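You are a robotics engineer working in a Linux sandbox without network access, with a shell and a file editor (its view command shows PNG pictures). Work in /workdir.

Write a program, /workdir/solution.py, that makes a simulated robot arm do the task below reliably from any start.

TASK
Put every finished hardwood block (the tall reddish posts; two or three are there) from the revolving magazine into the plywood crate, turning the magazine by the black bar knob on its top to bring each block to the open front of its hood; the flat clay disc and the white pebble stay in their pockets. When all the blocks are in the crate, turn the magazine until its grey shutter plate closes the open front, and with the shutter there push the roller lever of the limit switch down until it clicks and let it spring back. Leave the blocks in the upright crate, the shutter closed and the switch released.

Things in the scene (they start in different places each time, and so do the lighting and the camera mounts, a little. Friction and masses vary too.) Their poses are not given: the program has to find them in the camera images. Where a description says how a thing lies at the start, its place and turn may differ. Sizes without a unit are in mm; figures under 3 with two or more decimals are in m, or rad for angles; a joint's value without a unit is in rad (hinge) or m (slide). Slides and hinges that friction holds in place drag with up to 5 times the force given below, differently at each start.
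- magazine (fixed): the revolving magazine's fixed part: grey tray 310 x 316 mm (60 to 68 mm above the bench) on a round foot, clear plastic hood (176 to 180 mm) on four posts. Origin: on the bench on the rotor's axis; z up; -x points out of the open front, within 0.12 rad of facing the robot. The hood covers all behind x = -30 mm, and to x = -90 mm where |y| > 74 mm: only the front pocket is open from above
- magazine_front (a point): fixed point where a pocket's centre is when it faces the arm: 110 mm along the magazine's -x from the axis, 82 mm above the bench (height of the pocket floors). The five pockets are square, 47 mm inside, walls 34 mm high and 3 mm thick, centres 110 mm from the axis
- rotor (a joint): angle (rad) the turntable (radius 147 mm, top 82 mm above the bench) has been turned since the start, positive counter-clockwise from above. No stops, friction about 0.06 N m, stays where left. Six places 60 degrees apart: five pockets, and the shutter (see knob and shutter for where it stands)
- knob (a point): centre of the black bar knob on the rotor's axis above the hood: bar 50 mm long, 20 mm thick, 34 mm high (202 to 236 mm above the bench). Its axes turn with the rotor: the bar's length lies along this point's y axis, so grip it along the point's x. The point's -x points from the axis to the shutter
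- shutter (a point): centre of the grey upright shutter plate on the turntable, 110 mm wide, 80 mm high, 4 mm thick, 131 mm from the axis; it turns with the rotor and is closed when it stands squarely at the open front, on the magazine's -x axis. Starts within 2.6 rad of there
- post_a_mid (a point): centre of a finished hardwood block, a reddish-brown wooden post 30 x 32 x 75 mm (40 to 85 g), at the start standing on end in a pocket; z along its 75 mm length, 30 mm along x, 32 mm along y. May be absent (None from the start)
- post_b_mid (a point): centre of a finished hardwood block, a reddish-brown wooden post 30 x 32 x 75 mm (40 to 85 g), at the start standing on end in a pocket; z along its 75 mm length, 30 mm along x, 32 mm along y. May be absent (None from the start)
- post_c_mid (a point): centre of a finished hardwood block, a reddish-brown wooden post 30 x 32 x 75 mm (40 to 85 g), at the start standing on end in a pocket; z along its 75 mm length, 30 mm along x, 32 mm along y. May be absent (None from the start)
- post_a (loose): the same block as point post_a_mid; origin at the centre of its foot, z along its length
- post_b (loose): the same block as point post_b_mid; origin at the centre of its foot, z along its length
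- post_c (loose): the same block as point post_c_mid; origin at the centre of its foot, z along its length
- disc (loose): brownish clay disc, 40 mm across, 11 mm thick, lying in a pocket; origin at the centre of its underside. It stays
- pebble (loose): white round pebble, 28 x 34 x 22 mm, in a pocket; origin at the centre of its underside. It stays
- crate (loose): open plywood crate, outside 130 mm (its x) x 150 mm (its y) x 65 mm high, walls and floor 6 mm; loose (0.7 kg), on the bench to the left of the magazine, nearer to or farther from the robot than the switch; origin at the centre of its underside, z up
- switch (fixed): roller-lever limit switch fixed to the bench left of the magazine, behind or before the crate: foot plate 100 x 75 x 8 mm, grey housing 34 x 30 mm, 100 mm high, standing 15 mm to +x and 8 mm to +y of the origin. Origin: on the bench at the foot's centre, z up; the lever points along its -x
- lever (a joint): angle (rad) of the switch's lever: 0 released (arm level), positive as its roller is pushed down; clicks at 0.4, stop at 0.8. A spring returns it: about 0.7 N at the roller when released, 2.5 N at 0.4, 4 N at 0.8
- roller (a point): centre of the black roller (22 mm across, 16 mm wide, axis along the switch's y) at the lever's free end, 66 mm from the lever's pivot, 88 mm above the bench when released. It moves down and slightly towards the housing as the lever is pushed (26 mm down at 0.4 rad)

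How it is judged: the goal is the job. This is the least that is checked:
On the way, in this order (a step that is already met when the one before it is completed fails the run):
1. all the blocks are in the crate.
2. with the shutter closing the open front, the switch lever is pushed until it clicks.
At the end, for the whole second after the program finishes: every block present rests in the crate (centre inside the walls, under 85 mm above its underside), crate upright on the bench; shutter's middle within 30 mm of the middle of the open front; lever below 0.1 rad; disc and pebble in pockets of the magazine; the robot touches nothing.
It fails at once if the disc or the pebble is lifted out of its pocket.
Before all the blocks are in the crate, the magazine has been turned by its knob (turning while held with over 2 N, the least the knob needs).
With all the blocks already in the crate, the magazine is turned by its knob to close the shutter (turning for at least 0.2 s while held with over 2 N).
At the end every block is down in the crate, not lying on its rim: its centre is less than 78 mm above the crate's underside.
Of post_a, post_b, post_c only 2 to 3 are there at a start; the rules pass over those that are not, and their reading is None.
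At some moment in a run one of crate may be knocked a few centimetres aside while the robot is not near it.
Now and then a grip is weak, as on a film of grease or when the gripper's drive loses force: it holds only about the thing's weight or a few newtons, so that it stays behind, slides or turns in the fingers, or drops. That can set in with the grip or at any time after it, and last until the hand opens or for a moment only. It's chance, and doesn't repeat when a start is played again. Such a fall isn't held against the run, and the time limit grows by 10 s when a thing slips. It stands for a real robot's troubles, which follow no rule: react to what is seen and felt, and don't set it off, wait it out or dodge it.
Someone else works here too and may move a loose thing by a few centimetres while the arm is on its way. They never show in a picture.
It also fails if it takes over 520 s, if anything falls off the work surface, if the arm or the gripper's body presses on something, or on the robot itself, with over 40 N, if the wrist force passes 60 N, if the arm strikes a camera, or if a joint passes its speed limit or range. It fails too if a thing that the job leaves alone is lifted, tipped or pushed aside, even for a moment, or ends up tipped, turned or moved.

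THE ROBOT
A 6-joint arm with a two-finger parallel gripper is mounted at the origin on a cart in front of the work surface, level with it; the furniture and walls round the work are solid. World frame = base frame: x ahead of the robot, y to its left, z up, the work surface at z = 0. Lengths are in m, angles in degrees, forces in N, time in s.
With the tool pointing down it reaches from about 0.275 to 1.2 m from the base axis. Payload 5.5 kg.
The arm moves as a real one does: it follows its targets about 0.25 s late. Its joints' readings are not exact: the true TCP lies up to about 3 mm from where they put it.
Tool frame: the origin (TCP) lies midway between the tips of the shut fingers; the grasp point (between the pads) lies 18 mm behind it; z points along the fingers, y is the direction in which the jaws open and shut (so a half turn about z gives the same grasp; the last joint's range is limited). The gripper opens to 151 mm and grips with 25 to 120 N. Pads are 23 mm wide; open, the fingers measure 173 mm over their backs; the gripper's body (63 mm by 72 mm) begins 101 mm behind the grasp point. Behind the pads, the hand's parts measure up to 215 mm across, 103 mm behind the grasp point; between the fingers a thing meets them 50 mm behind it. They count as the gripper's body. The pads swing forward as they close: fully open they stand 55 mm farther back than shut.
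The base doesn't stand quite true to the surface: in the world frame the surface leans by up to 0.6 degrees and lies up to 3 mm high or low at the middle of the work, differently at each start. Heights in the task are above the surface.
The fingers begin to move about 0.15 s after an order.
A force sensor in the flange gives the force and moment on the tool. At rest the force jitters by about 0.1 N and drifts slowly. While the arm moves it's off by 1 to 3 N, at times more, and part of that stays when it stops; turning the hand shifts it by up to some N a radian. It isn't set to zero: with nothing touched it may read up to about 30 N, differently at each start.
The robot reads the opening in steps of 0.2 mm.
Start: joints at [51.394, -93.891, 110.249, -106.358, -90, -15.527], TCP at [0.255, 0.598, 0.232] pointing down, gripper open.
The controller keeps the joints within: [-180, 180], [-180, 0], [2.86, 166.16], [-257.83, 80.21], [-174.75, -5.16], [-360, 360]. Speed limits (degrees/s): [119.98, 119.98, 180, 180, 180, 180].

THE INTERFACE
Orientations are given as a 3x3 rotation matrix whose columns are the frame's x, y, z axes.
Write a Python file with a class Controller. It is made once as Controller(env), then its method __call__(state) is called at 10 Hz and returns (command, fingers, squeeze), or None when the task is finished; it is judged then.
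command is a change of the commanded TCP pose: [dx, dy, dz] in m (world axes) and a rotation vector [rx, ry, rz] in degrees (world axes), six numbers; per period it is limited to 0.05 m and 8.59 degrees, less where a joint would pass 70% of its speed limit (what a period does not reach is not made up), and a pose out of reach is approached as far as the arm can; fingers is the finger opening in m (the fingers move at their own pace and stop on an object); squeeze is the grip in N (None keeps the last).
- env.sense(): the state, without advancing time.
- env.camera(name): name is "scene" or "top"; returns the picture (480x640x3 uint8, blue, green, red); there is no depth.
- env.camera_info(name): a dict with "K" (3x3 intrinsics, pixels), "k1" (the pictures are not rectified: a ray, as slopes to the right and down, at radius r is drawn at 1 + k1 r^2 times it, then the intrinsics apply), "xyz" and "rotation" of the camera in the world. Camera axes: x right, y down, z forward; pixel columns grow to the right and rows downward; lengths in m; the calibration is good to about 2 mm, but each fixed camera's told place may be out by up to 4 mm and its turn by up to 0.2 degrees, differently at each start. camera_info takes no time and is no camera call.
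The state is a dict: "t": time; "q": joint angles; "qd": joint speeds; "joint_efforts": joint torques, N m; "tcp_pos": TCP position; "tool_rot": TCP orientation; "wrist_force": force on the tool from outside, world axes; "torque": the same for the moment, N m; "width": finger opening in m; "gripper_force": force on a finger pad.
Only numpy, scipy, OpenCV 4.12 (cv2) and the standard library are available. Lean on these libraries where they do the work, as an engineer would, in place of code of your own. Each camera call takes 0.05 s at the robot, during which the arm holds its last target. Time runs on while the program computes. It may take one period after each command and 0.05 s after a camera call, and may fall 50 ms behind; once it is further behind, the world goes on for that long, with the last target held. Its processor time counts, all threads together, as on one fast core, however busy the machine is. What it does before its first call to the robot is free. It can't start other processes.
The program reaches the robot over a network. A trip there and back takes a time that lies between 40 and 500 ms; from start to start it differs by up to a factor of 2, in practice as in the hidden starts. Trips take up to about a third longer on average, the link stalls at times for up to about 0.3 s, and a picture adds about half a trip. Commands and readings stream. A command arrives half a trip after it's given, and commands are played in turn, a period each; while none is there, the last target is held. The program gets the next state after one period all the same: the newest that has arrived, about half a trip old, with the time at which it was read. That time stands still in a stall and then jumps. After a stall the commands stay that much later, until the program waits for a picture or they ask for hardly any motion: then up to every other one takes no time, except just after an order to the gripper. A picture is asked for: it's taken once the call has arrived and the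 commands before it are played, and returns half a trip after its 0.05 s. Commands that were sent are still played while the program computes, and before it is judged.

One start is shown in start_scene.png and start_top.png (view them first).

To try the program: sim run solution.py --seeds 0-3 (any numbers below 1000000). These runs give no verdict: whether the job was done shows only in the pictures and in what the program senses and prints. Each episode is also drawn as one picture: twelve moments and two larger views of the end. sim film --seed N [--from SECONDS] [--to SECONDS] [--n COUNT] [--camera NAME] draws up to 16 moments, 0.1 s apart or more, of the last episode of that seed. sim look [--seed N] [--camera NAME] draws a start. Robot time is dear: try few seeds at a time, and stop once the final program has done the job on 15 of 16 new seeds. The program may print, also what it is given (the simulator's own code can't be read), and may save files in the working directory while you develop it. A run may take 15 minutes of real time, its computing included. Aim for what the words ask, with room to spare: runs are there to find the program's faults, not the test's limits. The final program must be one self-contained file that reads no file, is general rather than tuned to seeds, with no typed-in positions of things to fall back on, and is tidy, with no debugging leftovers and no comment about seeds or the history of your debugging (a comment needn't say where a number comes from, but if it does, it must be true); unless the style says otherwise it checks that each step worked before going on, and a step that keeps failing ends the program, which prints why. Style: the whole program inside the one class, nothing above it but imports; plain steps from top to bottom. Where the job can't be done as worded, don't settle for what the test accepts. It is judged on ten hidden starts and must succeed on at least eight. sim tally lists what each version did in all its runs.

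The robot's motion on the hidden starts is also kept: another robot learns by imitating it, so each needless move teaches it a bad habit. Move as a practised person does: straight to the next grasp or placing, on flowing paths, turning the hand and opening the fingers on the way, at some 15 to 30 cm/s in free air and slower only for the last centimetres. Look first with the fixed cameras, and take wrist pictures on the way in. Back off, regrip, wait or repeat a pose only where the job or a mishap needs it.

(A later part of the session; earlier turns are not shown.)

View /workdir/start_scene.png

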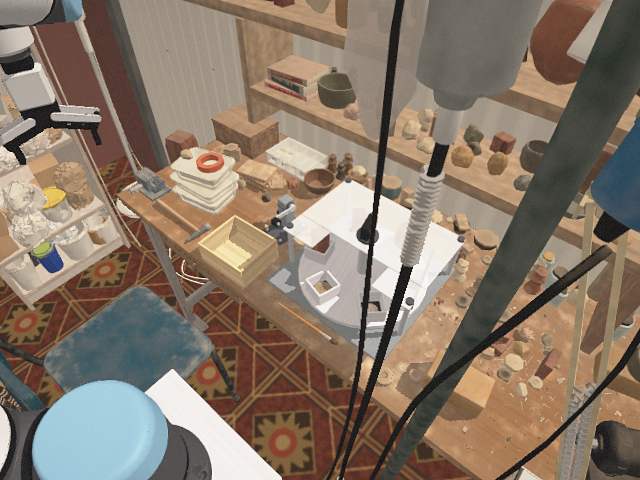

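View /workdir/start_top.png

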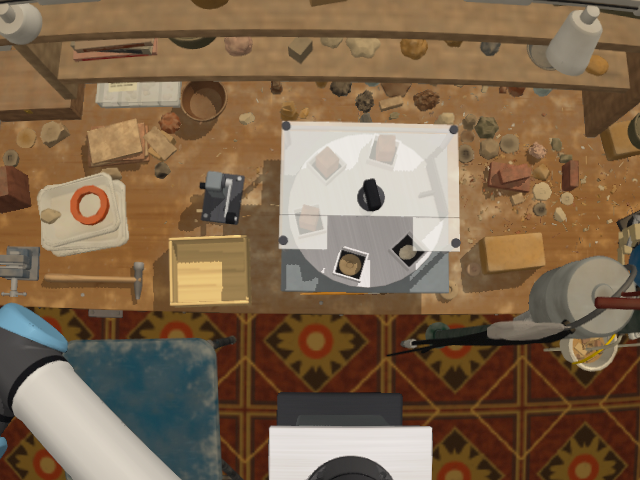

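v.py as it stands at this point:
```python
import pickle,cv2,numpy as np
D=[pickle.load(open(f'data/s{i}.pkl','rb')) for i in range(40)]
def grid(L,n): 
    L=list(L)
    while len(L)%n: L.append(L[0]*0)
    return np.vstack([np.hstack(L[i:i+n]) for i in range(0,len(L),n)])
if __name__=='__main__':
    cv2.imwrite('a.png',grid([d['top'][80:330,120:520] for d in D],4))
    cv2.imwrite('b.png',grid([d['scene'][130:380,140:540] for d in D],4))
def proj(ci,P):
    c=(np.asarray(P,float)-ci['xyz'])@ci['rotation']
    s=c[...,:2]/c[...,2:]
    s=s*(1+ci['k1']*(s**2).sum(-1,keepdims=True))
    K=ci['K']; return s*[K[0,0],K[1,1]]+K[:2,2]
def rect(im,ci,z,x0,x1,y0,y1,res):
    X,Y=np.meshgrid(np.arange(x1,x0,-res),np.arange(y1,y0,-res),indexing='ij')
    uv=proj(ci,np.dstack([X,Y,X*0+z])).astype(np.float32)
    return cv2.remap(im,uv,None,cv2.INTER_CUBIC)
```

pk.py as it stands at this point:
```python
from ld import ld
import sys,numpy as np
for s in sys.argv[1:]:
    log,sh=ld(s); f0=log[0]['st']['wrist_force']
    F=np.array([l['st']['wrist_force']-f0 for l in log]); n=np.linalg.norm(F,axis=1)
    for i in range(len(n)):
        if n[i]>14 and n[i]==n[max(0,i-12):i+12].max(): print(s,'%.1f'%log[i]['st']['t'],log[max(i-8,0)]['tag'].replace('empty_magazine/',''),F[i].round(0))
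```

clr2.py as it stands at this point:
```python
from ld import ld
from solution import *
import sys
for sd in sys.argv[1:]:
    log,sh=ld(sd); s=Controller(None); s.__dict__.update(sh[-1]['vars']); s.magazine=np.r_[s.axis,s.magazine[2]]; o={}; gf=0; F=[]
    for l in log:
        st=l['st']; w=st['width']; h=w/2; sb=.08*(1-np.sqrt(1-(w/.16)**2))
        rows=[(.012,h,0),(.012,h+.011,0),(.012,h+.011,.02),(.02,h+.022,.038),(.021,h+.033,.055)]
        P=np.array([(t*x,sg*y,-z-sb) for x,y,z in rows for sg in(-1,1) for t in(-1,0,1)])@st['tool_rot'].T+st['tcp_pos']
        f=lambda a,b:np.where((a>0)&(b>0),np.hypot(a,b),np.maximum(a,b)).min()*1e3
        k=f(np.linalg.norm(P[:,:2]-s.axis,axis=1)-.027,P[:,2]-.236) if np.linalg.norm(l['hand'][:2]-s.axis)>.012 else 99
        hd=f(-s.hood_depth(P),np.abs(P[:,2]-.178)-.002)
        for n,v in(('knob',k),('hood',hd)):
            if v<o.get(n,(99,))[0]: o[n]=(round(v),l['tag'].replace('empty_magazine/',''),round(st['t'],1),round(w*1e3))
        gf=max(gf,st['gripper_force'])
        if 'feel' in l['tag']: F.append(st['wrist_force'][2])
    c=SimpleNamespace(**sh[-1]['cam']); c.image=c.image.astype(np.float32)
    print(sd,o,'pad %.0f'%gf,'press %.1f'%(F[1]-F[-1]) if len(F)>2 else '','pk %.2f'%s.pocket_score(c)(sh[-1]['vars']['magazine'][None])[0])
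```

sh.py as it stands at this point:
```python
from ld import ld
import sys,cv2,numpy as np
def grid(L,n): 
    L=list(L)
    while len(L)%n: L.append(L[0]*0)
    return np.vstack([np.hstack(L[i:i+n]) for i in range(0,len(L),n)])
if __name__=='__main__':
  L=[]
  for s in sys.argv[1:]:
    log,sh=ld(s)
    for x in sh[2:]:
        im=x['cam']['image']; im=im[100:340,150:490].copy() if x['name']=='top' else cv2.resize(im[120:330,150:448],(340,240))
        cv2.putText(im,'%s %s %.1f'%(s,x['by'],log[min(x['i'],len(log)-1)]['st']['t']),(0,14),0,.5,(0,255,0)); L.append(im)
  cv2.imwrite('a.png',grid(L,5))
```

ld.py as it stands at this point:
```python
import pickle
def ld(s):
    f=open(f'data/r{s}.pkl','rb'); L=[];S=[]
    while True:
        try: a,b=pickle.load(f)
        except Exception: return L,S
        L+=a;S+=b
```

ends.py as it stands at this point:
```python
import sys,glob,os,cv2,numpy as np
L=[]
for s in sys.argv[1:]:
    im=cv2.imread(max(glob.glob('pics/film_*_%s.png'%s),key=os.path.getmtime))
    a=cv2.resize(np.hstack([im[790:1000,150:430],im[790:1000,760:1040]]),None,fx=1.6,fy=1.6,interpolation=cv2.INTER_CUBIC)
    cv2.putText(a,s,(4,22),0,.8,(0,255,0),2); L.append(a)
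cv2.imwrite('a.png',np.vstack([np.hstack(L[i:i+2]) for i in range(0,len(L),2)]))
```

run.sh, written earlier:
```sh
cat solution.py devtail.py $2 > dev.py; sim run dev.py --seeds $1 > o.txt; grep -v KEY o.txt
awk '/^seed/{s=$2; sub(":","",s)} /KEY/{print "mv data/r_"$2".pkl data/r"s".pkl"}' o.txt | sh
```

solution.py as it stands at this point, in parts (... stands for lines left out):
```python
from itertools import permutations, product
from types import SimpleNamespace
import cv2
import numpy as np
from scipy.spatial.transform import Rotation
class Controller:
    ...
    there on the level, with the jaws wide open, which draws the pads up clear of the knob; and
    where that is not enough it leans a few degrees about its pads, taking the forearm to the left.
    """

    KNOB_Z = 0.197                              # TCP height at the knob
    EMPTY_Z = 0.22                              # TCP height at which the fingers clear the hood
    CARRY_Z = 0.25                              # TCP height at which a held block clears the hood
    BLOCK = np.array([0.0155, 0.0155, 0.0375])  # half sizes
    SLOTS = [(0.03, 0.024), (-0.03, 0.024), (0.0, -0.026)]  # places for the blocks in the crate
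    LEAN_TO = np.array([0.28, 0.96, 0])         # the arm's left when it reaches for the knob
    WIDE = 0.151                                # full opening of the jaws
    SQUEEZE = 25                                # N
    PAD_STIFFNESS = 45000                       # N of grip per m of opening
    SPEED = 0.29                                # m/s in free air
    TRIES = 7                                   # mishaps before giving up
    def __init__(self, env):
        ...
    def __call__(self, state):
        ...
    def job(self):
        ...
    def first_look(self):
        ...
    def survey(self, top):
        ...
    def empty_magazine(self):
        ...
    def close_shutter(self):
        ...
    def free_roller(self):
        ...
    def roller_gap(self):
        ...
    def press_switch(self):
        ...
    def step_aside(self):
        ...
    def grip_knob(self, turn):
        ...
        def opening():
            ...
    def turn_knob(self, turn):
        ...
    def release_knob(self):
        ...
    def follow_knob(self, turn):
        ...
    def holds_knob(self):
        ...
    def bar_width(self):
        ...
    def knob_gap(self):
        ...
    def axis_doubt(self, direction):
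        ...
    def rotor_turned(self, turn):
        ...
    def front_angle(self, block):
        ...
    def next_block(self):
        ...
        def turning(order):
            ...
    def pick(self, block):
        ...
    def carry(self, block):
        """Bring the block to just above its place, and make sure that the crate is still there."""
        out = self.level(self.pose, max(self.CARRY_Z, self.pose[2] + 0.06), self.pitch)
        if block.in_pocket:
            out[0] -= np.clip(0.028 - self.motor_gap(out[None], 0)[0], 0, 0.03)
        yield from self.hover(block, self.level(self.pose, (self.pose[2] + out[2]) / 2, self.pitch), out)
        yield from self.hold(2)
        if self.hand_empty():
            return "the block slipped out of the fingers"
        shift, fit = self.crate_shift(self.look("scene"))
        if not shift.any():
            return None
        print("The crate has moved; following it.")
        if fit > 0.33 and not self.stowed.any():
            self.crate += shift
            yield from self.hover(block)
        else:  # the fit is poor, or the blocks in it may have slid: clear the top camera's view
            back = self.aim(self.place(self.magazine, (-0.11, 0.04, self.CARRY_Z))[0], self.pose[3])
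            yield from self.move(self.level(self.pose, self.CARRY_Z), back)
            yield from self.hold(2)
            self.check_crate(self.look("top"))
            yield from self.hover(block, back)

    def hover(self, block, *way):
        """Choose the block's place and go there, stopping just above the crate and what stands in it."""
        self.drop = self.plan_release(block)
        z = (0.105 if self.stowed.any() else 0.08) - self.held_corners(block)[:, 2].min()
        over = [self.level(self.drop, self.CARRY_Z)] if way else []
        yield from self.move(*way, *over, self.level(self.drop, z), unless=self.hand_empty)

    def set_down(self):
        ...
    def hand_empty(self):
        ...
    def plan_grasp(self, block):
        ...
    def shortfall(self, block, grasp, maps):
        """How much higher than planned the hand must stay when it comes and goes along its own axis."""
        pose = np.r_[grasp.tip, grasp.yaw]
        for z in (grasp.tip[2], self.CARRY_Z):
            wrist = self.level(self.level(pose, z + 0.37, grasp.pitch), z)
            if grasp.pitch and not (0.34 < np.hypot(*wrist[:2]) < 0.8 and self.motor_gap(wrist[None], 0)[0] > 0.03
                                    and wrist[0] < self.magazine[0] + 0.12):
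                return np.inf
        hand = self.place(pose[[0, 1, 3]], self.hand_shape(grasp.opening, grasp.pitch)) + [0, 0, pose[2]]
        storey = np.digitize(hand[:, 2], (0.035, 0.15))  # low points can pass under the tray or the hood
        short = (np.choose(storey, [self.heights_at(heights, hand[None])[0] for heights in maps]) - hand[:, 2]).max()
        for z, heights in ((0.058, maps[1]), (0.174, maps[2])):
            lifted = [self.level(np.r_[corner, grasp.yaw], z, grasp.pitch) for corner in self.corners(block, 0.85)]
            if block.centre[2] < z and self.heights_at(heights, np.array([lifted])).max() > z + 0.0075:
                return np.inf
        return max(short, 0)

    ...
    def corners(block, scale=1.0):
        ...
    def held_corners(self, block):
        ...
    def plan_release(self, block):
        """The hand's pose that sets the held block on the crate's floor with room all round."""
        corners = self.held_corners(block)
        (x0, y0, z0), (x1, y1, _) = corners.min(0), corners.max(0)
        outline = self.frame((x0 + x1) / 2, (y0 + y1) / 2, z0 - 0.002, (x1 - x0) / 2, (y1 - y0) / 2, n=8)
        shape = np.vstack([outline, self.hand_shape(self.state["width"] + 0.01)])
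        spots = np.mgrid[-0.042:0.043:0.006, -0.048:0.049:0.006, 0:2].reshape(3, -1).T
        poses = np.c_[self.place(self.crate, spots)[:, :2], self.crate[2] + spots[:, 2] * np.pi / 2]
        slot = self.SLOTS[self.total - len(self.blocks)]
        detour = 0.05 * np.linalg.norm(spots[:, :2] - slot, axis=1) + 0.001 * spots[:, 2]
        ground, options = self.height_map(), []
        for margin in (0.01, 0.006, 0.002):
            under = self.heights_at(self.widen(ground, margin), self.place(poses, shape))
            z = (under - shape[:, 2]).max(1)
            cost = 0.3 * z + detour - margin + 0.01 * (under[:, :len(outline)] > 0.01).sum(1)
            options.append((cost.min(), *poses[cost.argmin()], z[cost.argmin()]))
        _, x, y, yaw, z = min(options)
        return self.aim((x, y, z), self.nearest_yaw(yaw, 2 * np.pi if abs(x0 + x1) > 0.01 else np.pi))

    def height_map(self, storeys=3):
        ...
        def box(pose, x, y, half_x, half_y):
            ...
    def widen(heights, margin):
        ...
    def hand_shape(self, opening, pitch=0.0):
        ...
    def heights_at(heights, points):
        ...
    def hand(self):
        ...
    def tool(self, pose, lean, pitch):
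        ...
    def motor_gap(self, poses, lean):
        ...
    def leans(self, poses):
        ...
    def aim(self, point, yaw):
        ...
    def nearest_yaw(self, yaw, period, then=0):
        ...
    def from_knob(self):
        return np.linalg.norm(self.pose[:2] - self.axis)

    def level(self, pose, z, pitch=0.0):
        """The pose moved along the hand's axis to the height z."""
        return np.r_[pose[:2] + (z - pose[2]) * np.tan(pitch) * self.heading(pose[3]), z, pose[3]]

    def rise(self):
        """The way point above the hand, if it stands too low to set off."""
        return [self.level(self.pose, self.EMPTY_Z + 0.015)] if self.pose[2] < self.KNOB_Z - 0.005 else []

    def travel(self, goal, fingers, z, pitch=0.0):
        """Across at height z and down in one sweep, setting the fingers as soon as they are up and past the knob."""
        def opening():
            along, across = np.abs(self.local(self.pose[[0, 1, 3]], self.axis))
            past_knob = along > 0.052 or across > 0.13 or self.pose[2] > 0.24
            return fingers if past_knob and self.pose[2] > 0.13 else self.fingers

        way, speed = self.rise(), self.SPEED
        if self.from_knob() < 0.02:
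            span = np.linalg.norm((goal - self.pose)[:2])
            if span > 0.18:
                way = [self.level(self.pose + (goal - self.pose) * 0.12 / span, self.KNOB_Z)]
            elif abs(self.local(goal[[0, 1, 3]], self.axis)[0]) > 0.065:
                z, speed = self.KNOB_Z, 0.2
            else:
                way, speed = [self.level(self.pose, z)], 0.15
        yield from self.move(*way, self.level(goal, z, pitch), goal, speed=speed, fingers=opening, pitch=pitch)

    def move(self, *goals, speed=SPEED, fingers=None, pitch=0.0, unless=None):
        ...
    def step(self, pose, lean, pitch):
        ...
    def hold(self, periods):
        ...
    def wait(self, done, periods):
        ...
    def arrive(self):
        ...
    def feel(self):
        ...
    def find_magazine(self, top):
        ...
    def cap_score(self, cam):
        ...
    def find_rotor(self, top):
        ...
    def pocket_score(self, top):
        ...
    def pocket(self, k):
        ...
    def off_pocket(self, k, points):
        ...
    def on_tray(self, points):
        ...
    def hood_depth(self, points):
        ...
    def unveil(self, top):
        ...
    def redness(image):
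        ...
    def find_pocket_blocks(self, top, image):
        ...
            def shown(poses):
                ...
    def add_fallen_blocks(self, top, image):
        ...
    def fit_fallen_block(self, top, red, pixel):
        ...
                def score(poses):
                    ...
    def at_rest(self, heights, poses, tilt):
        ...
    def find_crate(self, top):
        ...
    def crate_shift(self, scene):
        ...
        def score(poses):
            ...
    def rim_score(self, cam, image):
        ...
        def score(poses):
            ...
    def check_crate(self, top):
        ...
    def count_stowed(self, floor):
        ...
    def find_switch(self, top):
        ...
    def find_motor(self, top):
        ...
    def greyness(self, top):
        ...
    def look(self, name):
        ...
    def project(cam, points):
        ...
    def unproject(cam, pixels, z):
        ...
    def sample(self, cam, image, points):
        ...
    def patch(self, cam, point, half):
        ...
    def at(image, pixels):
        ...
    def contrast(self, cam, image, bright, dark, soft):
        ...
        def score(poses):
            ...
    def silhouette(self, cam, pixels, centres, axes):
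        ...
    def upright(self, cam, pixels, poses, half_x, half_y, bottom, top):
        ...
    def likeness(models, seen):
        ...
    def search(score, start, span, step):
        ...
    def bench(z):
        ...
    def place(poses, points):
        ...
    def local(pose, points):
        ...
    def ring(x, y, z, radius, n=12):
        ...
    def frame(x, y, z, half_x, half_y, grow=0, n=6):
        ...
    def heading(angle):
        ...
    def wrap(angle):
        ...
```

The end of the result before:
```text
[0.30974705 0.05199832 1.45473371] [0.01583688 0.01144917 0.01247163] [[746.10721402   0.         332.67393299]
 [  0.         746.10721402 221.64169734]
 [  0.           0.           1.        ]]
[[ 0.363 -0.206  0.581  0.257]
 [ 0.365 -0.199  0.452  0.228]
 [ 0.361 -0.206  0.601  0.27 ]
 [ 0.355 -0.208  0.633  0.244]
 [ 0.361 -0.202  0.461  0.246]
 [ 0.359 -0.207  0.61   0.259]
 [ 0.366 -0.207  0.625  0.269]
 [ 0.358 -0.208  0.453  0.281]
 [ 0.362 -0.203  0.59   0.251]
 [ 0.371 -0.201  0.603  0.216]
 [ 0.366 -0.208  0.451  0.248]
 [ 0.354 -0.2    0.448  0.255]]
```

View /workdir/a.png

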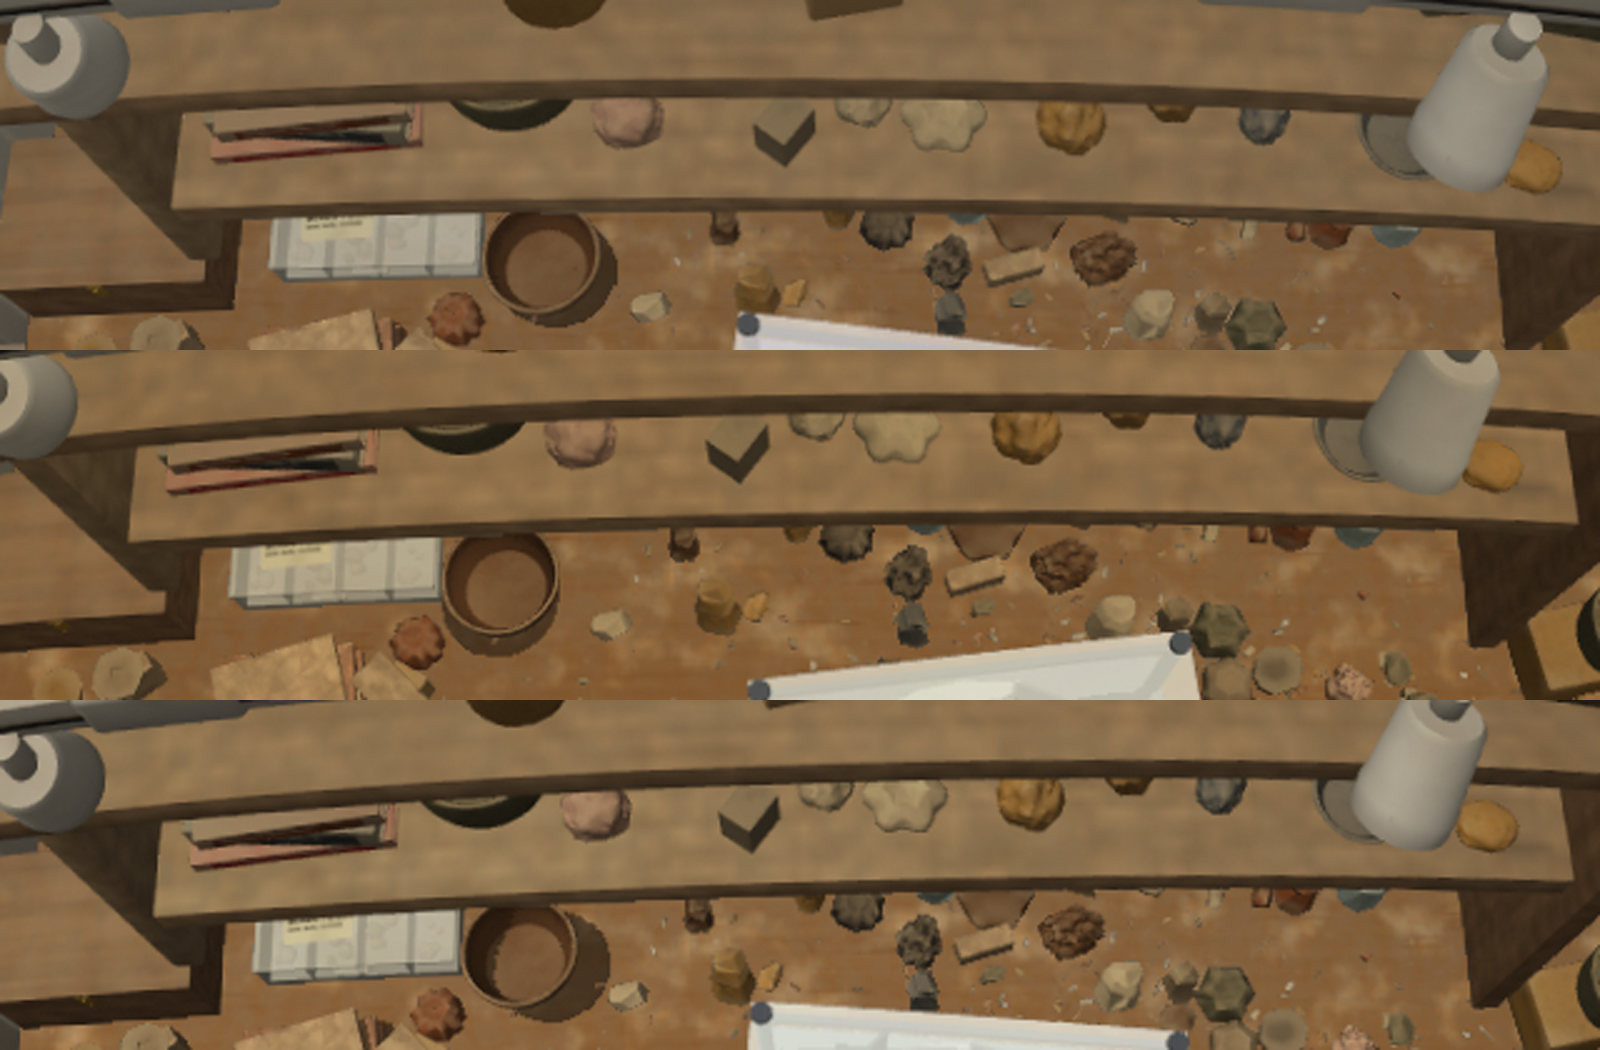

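```bash
cd /workdir && cat > tr2.py <<'E'
from v import *
from solution import *
from types import SimpleNamespace as NS
c=Controller(None); d=D[0]
top=NS(**d['top_i']); sc=NS(**d['scene_i']); im=cv2.resize(d['scene'][:300,200:],None,fx=3.4,fy=3.4,interpolation=cv2.INTER_CUBIC)
for px,zs,col in (([(200,81.5),(330,81),(480,83)],(.1,.15,.2,.25),(0,255,0)),([(200,33),(330,32.5),(480,35)],(.3,.35,.4,.45),(255,0,0))):
  for z in zs:
    P=c.unproject(top,px,z); print(z,P[:,0].round(3)); q=((c.project(sc,P)-[200,0])*3.4).astype(np.int32)
    cv2.polylines(im,[q],False,col); cv2.putText(im,str(z),tuple(q[0]),0,.5,col)
cv2.imwrite('a.png',im)
E
python3 tr2.py
```

View /workdir/a.png

```text
0.1 [0.823 0.822 0.822]
0.15 [0.804 0.803 0.803]
0.2 [0.786 0.784 0.785]
0.25 [0.767 0.766 0.766]
0.3 [0.836 0.834 0.834]
0.35 [0.814 0.811 0.812]
0.4 [0.791 0.789 0.79 ]
0.45 [0.769 0.767 0.767]
```

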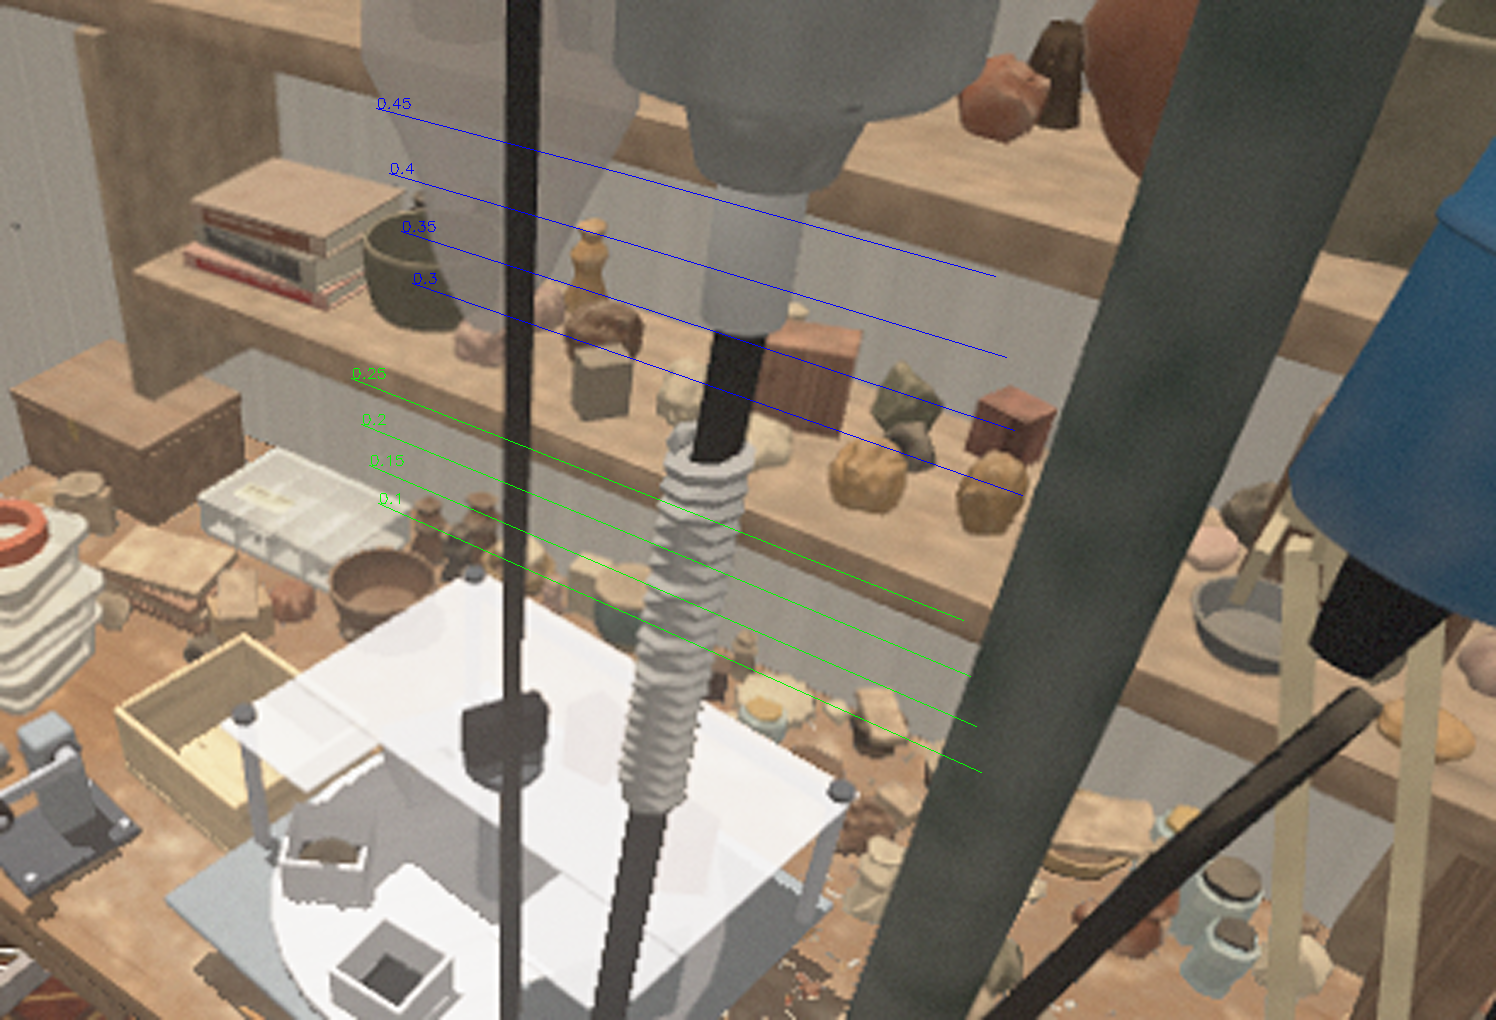

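```bash
cd /workdir && python3 - <<'E'
s=open('solution.py').read()
def rep(a,b):
    global s
    assert s.count(a)==1,a
    s=s.replace(a,b)
rep('''    BLOCK = np.array''','''    HIGH_REACH = 0.62                           # largest x at those heights: a lamp track hangs beyond
    LOW_REACH = 0.695                           # largest x lower down: shelves stand beyond
    BLOCK = np.array''')
rep('''    def rise(self):
        """The way point above the hand, if it stands too low to set off."""
        return [self.level(self.pose, self.EMPTY_Z + 0.015)] if''','''    def climb(self, pose, z, pitch=0.0):
        """The way points from a pose up to the height z; under the lamp track they bend towards the robot."""
        top = self.level(pose, z, pitch)
        if top[0] < self.HIGH_REACH:
            return [top]
        return [self.level(pose, max(pose[2], 0.15), pitch), np.r_[self.HIGH_REACH, top[1:]]]

    def rise(self):
        """The way up, if the hand stands too low to set off."""
        return self.climb(self.pose, self.EMPTY_Z + 0.015) if''')
rep('''        yield from self.move(*way, self.level(goal, z, pitch), goal, speed=speed, fingers=opening, pitch=pitch)''',
'''        way += self.climb(goal, z, pitch)[::-1]
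        yield from self.move(*way, goal, speed=speed, fingers=opening, pitch=pitch)''')
rep("out = self.level(self.pose, max(self.CARRY_Z, self.pose[2] + 0.06), self.pitch)","out = self.climb(self.pose, max(self.CARRY_Z, self.pose[2] + 0.06), self.pitch)[-1]")
rep("self.move(self.level(self.pose, self.CARRY_Z), back)","self.move(*self.climb(self.pose, self.CARRY_Z), back)")
rep("over = [self.level(self.drop, self.CARRY_Z)] if way","over = self.climb(self.drop, self.CARRY_Z)[::-1] if way")
rep('''+ 0.001 * spots[:, 2]
''','''+ 0.001 * spots[:, 2]
        detour += 10 * np.maximum(poses[:, 0] - self.LOW_REACH, 0)
''')
rep("and wrist[0] < self.magazine[0] + 0.12):","and wrist[0] < self.HIGH_REACH + 0.03):")
rep('''        pose = np.r_[grasp.tip, grasp.yaw]
''','''        pose = np.r_[grasp.tip, grasp.yaw]
        if pose[0] > self.LOW_REACH and not grasp.pitch:
            return np.inf
''')
open('solution.py','w').write(s)
E
awk 'length>120' solution.py; sh run.sh 141,142; python3 pk.py 141 142; python3 clr2.py 141 142; python3 sh.py 141 142; python3 - <<'E'
from ld import ld
import numpy as np
for s in '141 142'.split():
    log,sh=ld(s); P=np.array([l['st']['tcp_pos'] for l in log])
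    print(s,[(z,float(P[P[:,2]>z,0].max().round(3))) for z in (.24,.22,.2,.17,.12)])
    e=[l['st']['tcp_pos'][0]+abs(l['st']['tool_rot'][0,1])*(l['st']['width']/2+.033)+abs(l['st']['tool_rot'][0,0])*.021 for l in log]; print('knuckle x max',max(e))
E
```

View /workdir/a.png

```text
seed 141: ran (51.86 s, 0.64 s of it while the program computed)
  peaks (forces smoothed over 0.04 s; joint_speed as a share of its limit): {'wrist_N': 13.64, 'joint_speed': 0.55}; upsets: ['crate knocked at 10.1 s', 'crate was moved 33 mm at 19.0 s']
  printed:
    The crate has moved; following it.
    Done: blocks in the crate, shutter closed, switch pressed and released.
    felt-seen [ 1.7 -0.9] felt-top [3.4 1.3] maxlean 0.0 n 2
seed 142: ran (68.18 s, 0.7 s of it while the program computed)
  peaks (forces smoothed over 0.04 s; joint_speed as a share of its limit): {'wrist_N': 31.65, 'joint_speed': 0.51}; upsets: ['crate knocked at 29.0 s']
  printed:
    Done: blocks in the crate, shutter closed, switch pressed and released.
    felt-seen [ 4.3 -3.7] felt-top [ 1.6 -7.4] maxlean 2.3 n 3
seed 141 drawn, picture: /workdir/pics/film_129_141.png
seed 142 drawn, picture: /workdir/pics/film_129_142.png
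2 run
141 11.7 turn_knob/follow_knob [14.  4.  0.]
141 44.6 close_shutter/turn_knob/release_knob/wait/hold [14. -3. -0.]
141 48.8 press_switch/arrive/wait/hold [15. -5.  6.]
142 8.5 grip_knob/follow_knob [ 17. -26. -14.]
142 12.2 turn_knob/follow_knob [14.  2. -6.]
141 {'hood': (16, 'pick/hold', 15.5, 52), 'knob': (15, 'close_shutter/grip_knob/hold', 39.9, 146)} pad 27 press 5.9 pk 0.24
142 {'hood': (14, 'pick/hold', 30.6, 105), 'knob': (11, 'grip_knob/follow_knob', 5.1, 102)} pad 30 press 3.7 pk 0.34
141 [(0.24, 0.596), (0.22, 0.628), (0.2, 0.642), (0.17, 0.672), (0.12, 0.695)]
knuckle x max 0.7188416599285573
142 [(0.24, 0.595), (0.22, 0.628), (0.2, 0.65), (0.17, 0.661), (0.12, 0.686)]
knuckle x max 0.7392415527503003
```

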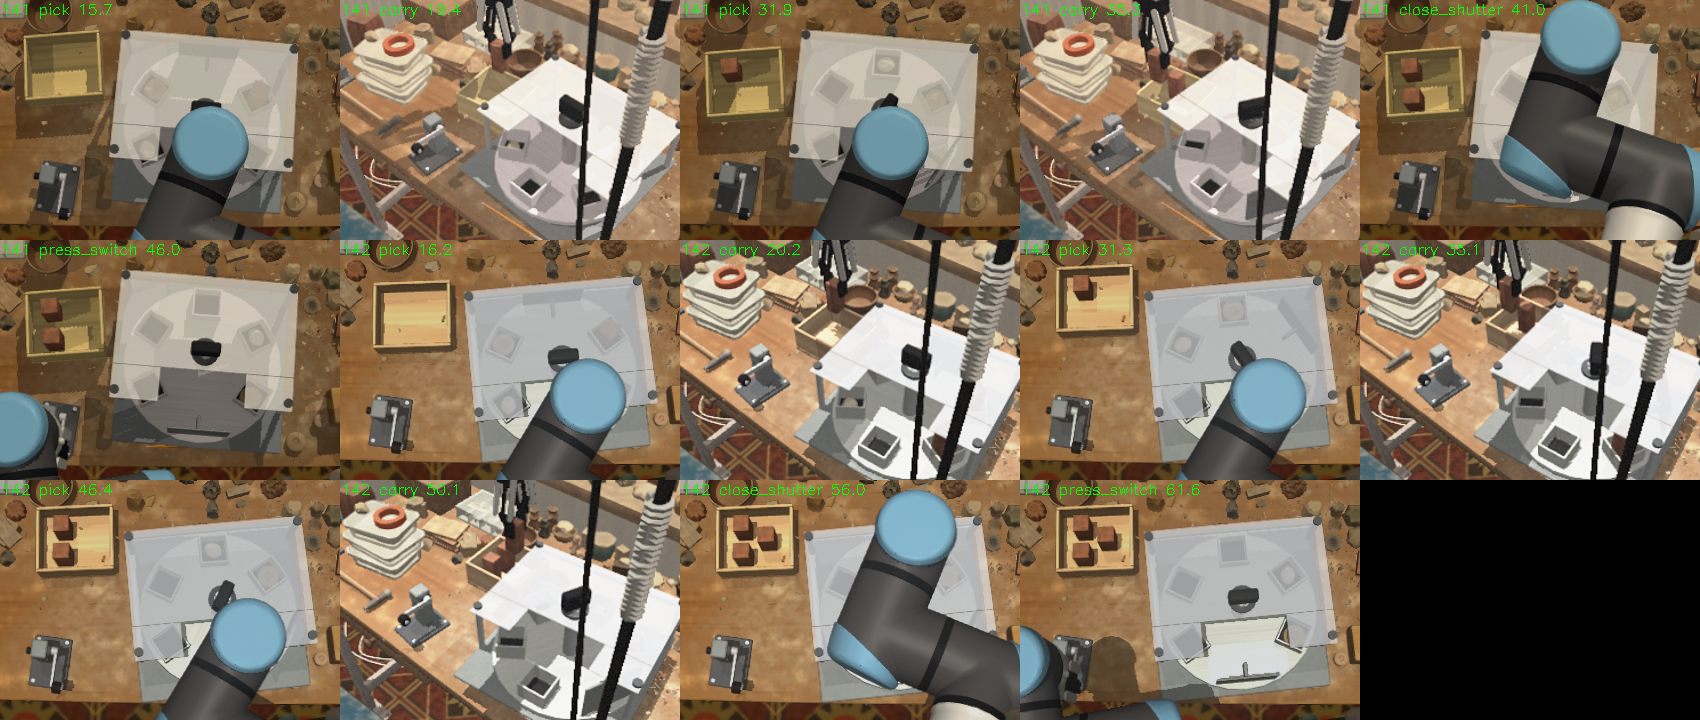

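```bash
cd /workdir && cp solution.py v_final7.py; sim run solution.py --seeds 144-147 | grep -v drawn; python3 ends.py 144 145 146 147
```

View /workdir/a.png

```text
seed 144: ran (50.67 s, 0.52 s of it while the program computed)
  peaks (forces smoothed over 0.04 s; joint_speed as a share of its limit): {'wrist_N': 12.41, 'joint_speed': 0.53}; upsets: ['crate was moved 30 mm at 3.1 s']
  printed:
    Done: blocks in the crate, shutter closed, switch pressed and released.
seed 145: ran (55.33 s, 0.57 s of it while the program computed)
  peaks (forces smoothed over 0.04 s; joint_speed as a share of its limit): {'wrist_N': 17.4, 'joint_speed': 0.4}
  printed:
    Done: blocks in the crate, shutter closed, switch pressed and released.
seed 146: ran (59.23 s, 0.7 s of it while the program computed)
  peaks (forces smoothed over 0.04 s; joint_speed as a share of its limit): {'wrist_N': 14.13, 'joint_speed': 0.42}
  printed:
    Done: blocks in the crate, shutter closed, switch pressed and released.
seed 147: ran (53.83 s, 0.53 s of it while the program computed)
  peaks (forces smoothed over 0.04 s; joint_speed as a share of its limit): {'wrist_N': 15.27, 'joint_speed': 0.4}; upsets: ['crate was moved 27 mm at 3.2 s']
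  printed:
    Done: blocks in the crate, shutter closed, switch pressed and released.
4 run
```

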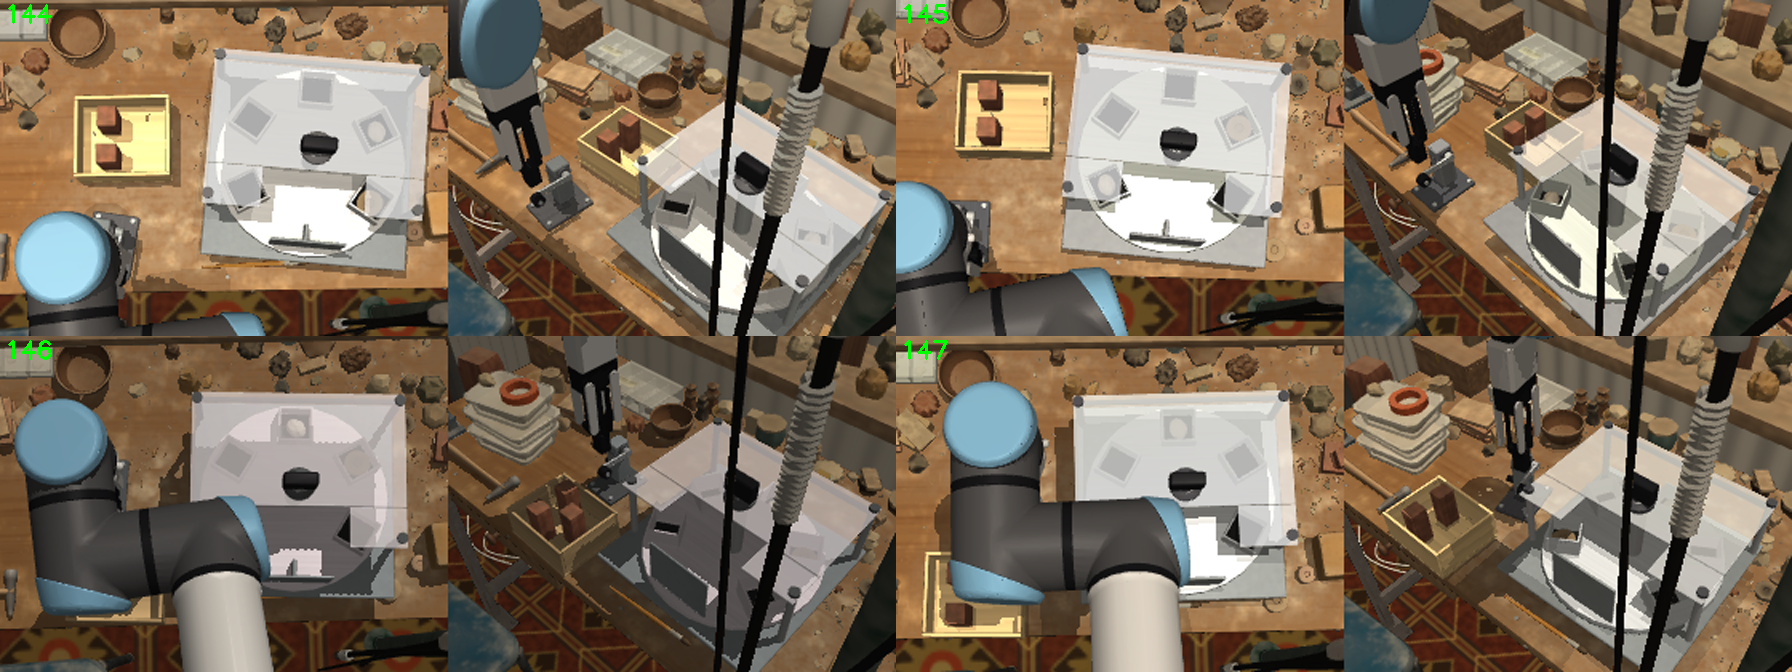

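```bash
cd /workdir && sim run solution.py --seeds 148-151 | grep -v drawn; python3 ends.py 148 149 150 151
```

View /workdir/a.png

```text
seed 148: ran (55.49 s, 0.6 s of it while the program computed)
  peaks (forces smoothed over 0.04 s; joint_speed as a share of its limit): {'wrist_N': 9.05, 'joint_speed': 0.4}; upsets: ['crate knocked at 15.8 s']
  printed:
    The crate has moved; following it.
    Done: blocks in the crate, shutter closed, switch pressed and released.
seed 149: ran (73.74 s, 0.85 s of it while the program computed)
  peaks (forces smoothed over 0.04 s; joint_speed as a share of its limit): {'wrist_N': 21.74, 'joint_speed': 0.56}; upsets: ['crate was moved 23 mm at 18.7 s', 'crate knocked at 33.8 s']
  printed:
    The crate has moved; following it.
    The crate has moved; following it.
    Done: blocks in the crate, shutter closed, switch pressed and released.
seed 150: ran (51.82 s, 0.53 s of it while the program computed)
  peaks (forces smoothed over 0.04 s; joint_speed as a share of its limit): {'wrist_N': 12.78, 'joint_speed': 0.4}
  printed:
    Done: blocks in the crate, shutter closed, switch pressed and released.
seed 151: ran (71.98 s, 0.61 s of it while the program computed)
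  peaks (forces smoothed over 0.04 s; joint_speed as a share of its limit): {'wrist_N': 22.38, 'joint_speed': 0.42}; upsets: ['crate knocked at 15.0 s']
  printed:
    Done: blocks in the crate, shutter closed, switch pressed and released.
4 run
```

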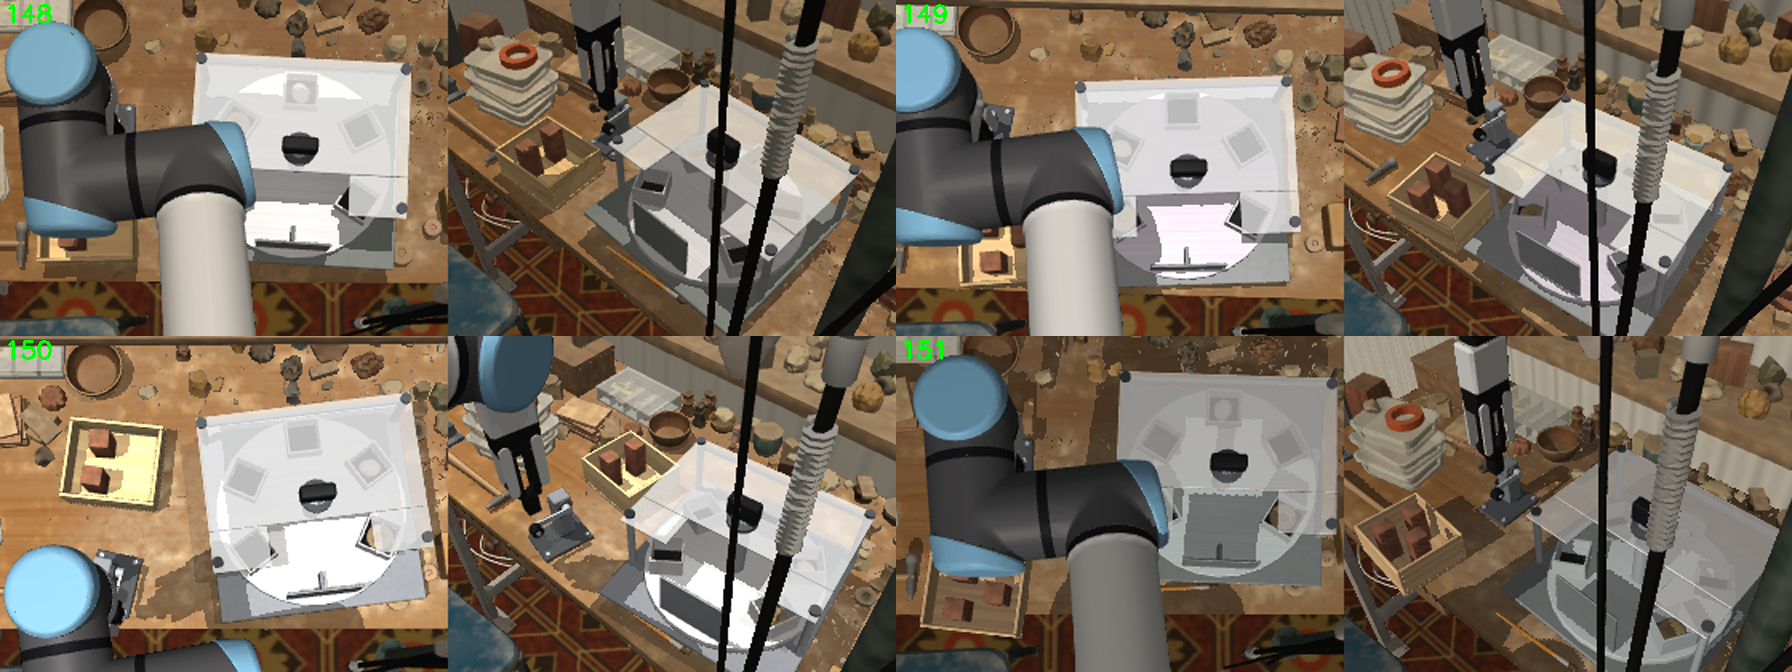

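```bash
cd /workdir && sim run solution.py --seeds 152-155 | grep -v drawn; python3 ends.py 152 153 154 155
```

View /workdir/a.png

```text
seed 152: ran (63.21 s, 0.62 s of it while the program computed)
  peaks (forces smoothed over 0.04 s; joint_speed as a share of its limit): {'wrist_N': 10.6, 'joint_speed': 0.4}; upsets: ['crate was moved 19 mm at 2.8 s']
  printed:
    Done: blocks in the crate, shutter closed, switch pressed and released.
seed 153: ran (72.46 s, 0.7 s of it while the program computed)
  peaks (forces smoothed over 0.04 s; joint_speed as a share of its limit): {'wrist_N': 21.95, 'joint_speed': 0.4}; upsets: ['crate was moved 26 mm at 3.9 s', 'crate knocked at 16.8 s']
  printed:
    The grip on the block is only 7.5 N; gripping again.
    Done: blocks in the crate, shutter closed, switch pressed and released.
seed 154: ran (85.46 s, 1.36 s of it while the program computed)
  peaks (forces smoothed over 0.04 s; joint_speed as a share of its limit): {'wrist_N': 20.35, 'joint_speed': 0.4}
  printed:
    The grip on the block is only 8.2 N; gripping again.
    The grip on the block is only 3.4 N; gripping again.
    The grip on the block is only 8.3 N; gripping again.
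    Looking again: the grip on the block stays weak
    Done: blocks in the crate, shutter closed, switch pressed and released.
seed 155: ran (69.41 s, 0.7 s of it while the program computed)
  peaks (forces smoothed over 0.04 s; joint_speed as a share of its limit): {'wrist_N': 14.8, 'joint_speed': 0.57}
  printed:
    The grip on the block is only 1.6 N; gripping again.
    Done: blocks in the crate, shutter closed, switch pressed and released.
4 run
```

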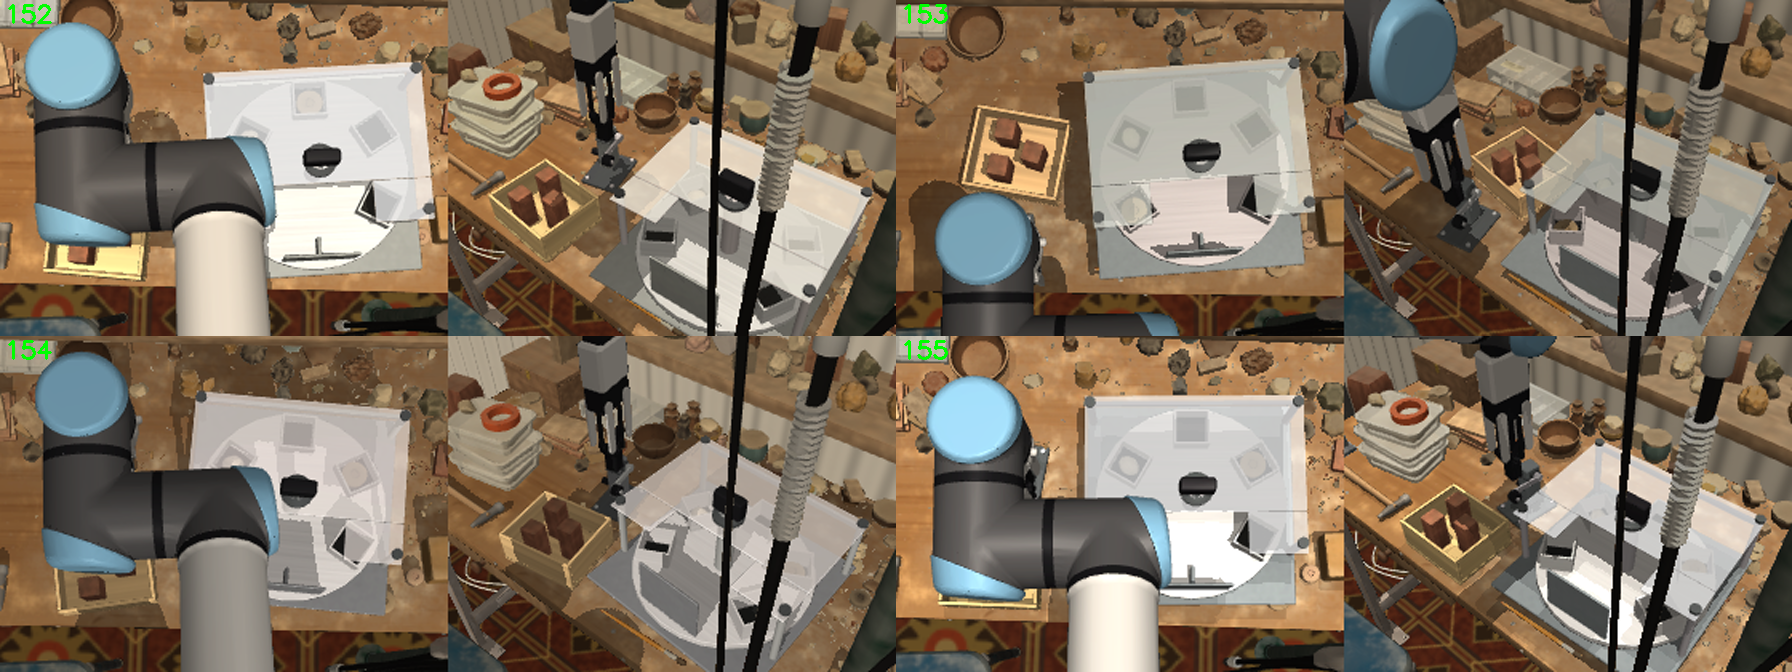

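```bash
cd /workdir && sim run solution.py --seeds 156-159 | grep -v drawn; python3 ends.py 156 157 158 159
```

View /workdir/a.png

```text
seed 156: ran (63.88 s, 0.77 s of it while the program computed)
  peaks (forces smoothed over 0.04 s; joint_speed as a share of its limit): {'wrist_N': 10.04, 'joint_speed': 0.4}; upsets: ['crate was moved 20 mm at 19.2 s']
  printed:
    The crate has moved; following it.
    The grip on the block is only 3.9 N; gripping again.
    Done: blocks in the crate, shutter closed, switch pressed and released.
seed 157: ran (47.67 s, 0.5 s of it while the program computed)
  peaks (forces smoothed over 0.04 s; joint_speed as a share of its limit): {'wrist_N': 25.06, 'joint_speed': 0.38}; upsets: ['crate was moved 33 mm at 3.2 s', 'crate knocked at 45.3 s']
  printed:
    Done: blocks in the crate, shutter closed, switch pressed and released.
seed 158: ran (53.87 s, 0.52 s of it while the program computed)
  peaks (forces smoothed over 0.04 s; joint_speed as a share of its limit): {'wrist_N': 17.92, 'joint_speed': 0.4}; upsets: ['crate was moved 27 mm at 3.4 s']
  printed:
    Done: blocks in the crate, shutter closed, switch pressed and released.
seed 159: ran (50.45 s, 0.78 s of it while the program computed)
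  peaks (forces smoothed over 0.04 s; joint_speed as a share of its limit): {'wrist_N': 13.65, 'joint_speed': 0.4}; upsets: ['crate was moved 19 mm at 8.5 s', 'crate knocked at 35.8 s']
  printed:
    The crate has moved; following it.
    Done: blocks in the crate, shutter closed, switch pressed and released.
4 run
```

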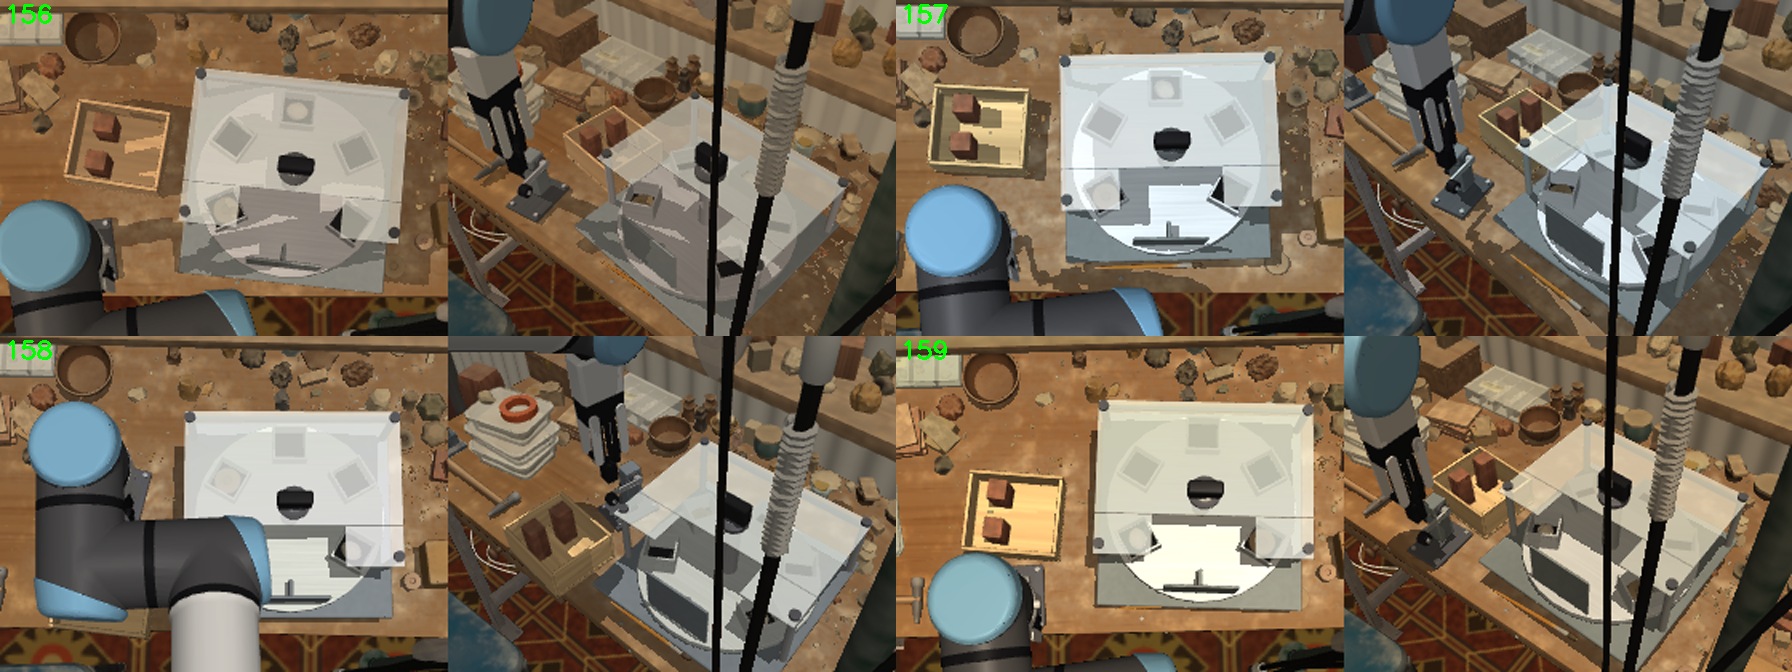

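```bash
cd /workdir && cmp solution.py v_final7.py && echo same; grep -n -i -E "seed|debug|open\(|pickle|imwrite|TODO" solution.py; grep -n "^[^ ]" solution.py; wc -l solution.py; sim tally | tail -25
```

```text
same
1:from itertools import permutations, product
2:from types import SimpleNamespace
4:import cv2
5:import numpy as np
6:from scipy.spatial.transform import Rotation
9:class Controller:
1027 solution.py
versions 1-18: 81 runs
version 19, dev.py: 3 runs, on seeds 104-105,114; peak wrist force 30 N, highest fall 1 mm
version 20, solution.py: 8 runs, on seeds 108-115; peak wrist force 29 N, highest fall 1 mm
version 21, dev.py: 1 runs, on seeds 114; peak wrist force 29 N, highest fall 1 mm
version 22, solution.py: 12 runs, on seeds 116-127; peak wrist force 73 N, highest fall 1 mm
version 23, dev.py: 1 runs, on seeds 125; peak wrist force 73 N, highest fall 0 mm
version 24, dev.py: 3 runs, on seeds 125,132,135; peak wrist force 66 N, highest fall 28 mm
version 25, solution.py: 8 runs, on seeds 128-135; peak wrist force 71 N, highest fall 11 mm
version 26, dev.py: 1 runs, on seeds 135; peak wrist force 10 N, highest fall 1 mm
version 27, solution.py: 8 runs, on seeds 136-143; peak wrist force 32 N, highest fall 1 mm
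version 28, dev.py: 1 runs, on seeds 141; peak wrist force 14 N, highest fall 0 mm
version 29, dev.py: 2 runs, on seeds 141-142; peak wrist force 32 N, highest fall 0 mm
version 30, solution.py as it stands: 16 runs, on seeds 144-159; peak wrist force 25 N, highest fall 2 mm
```

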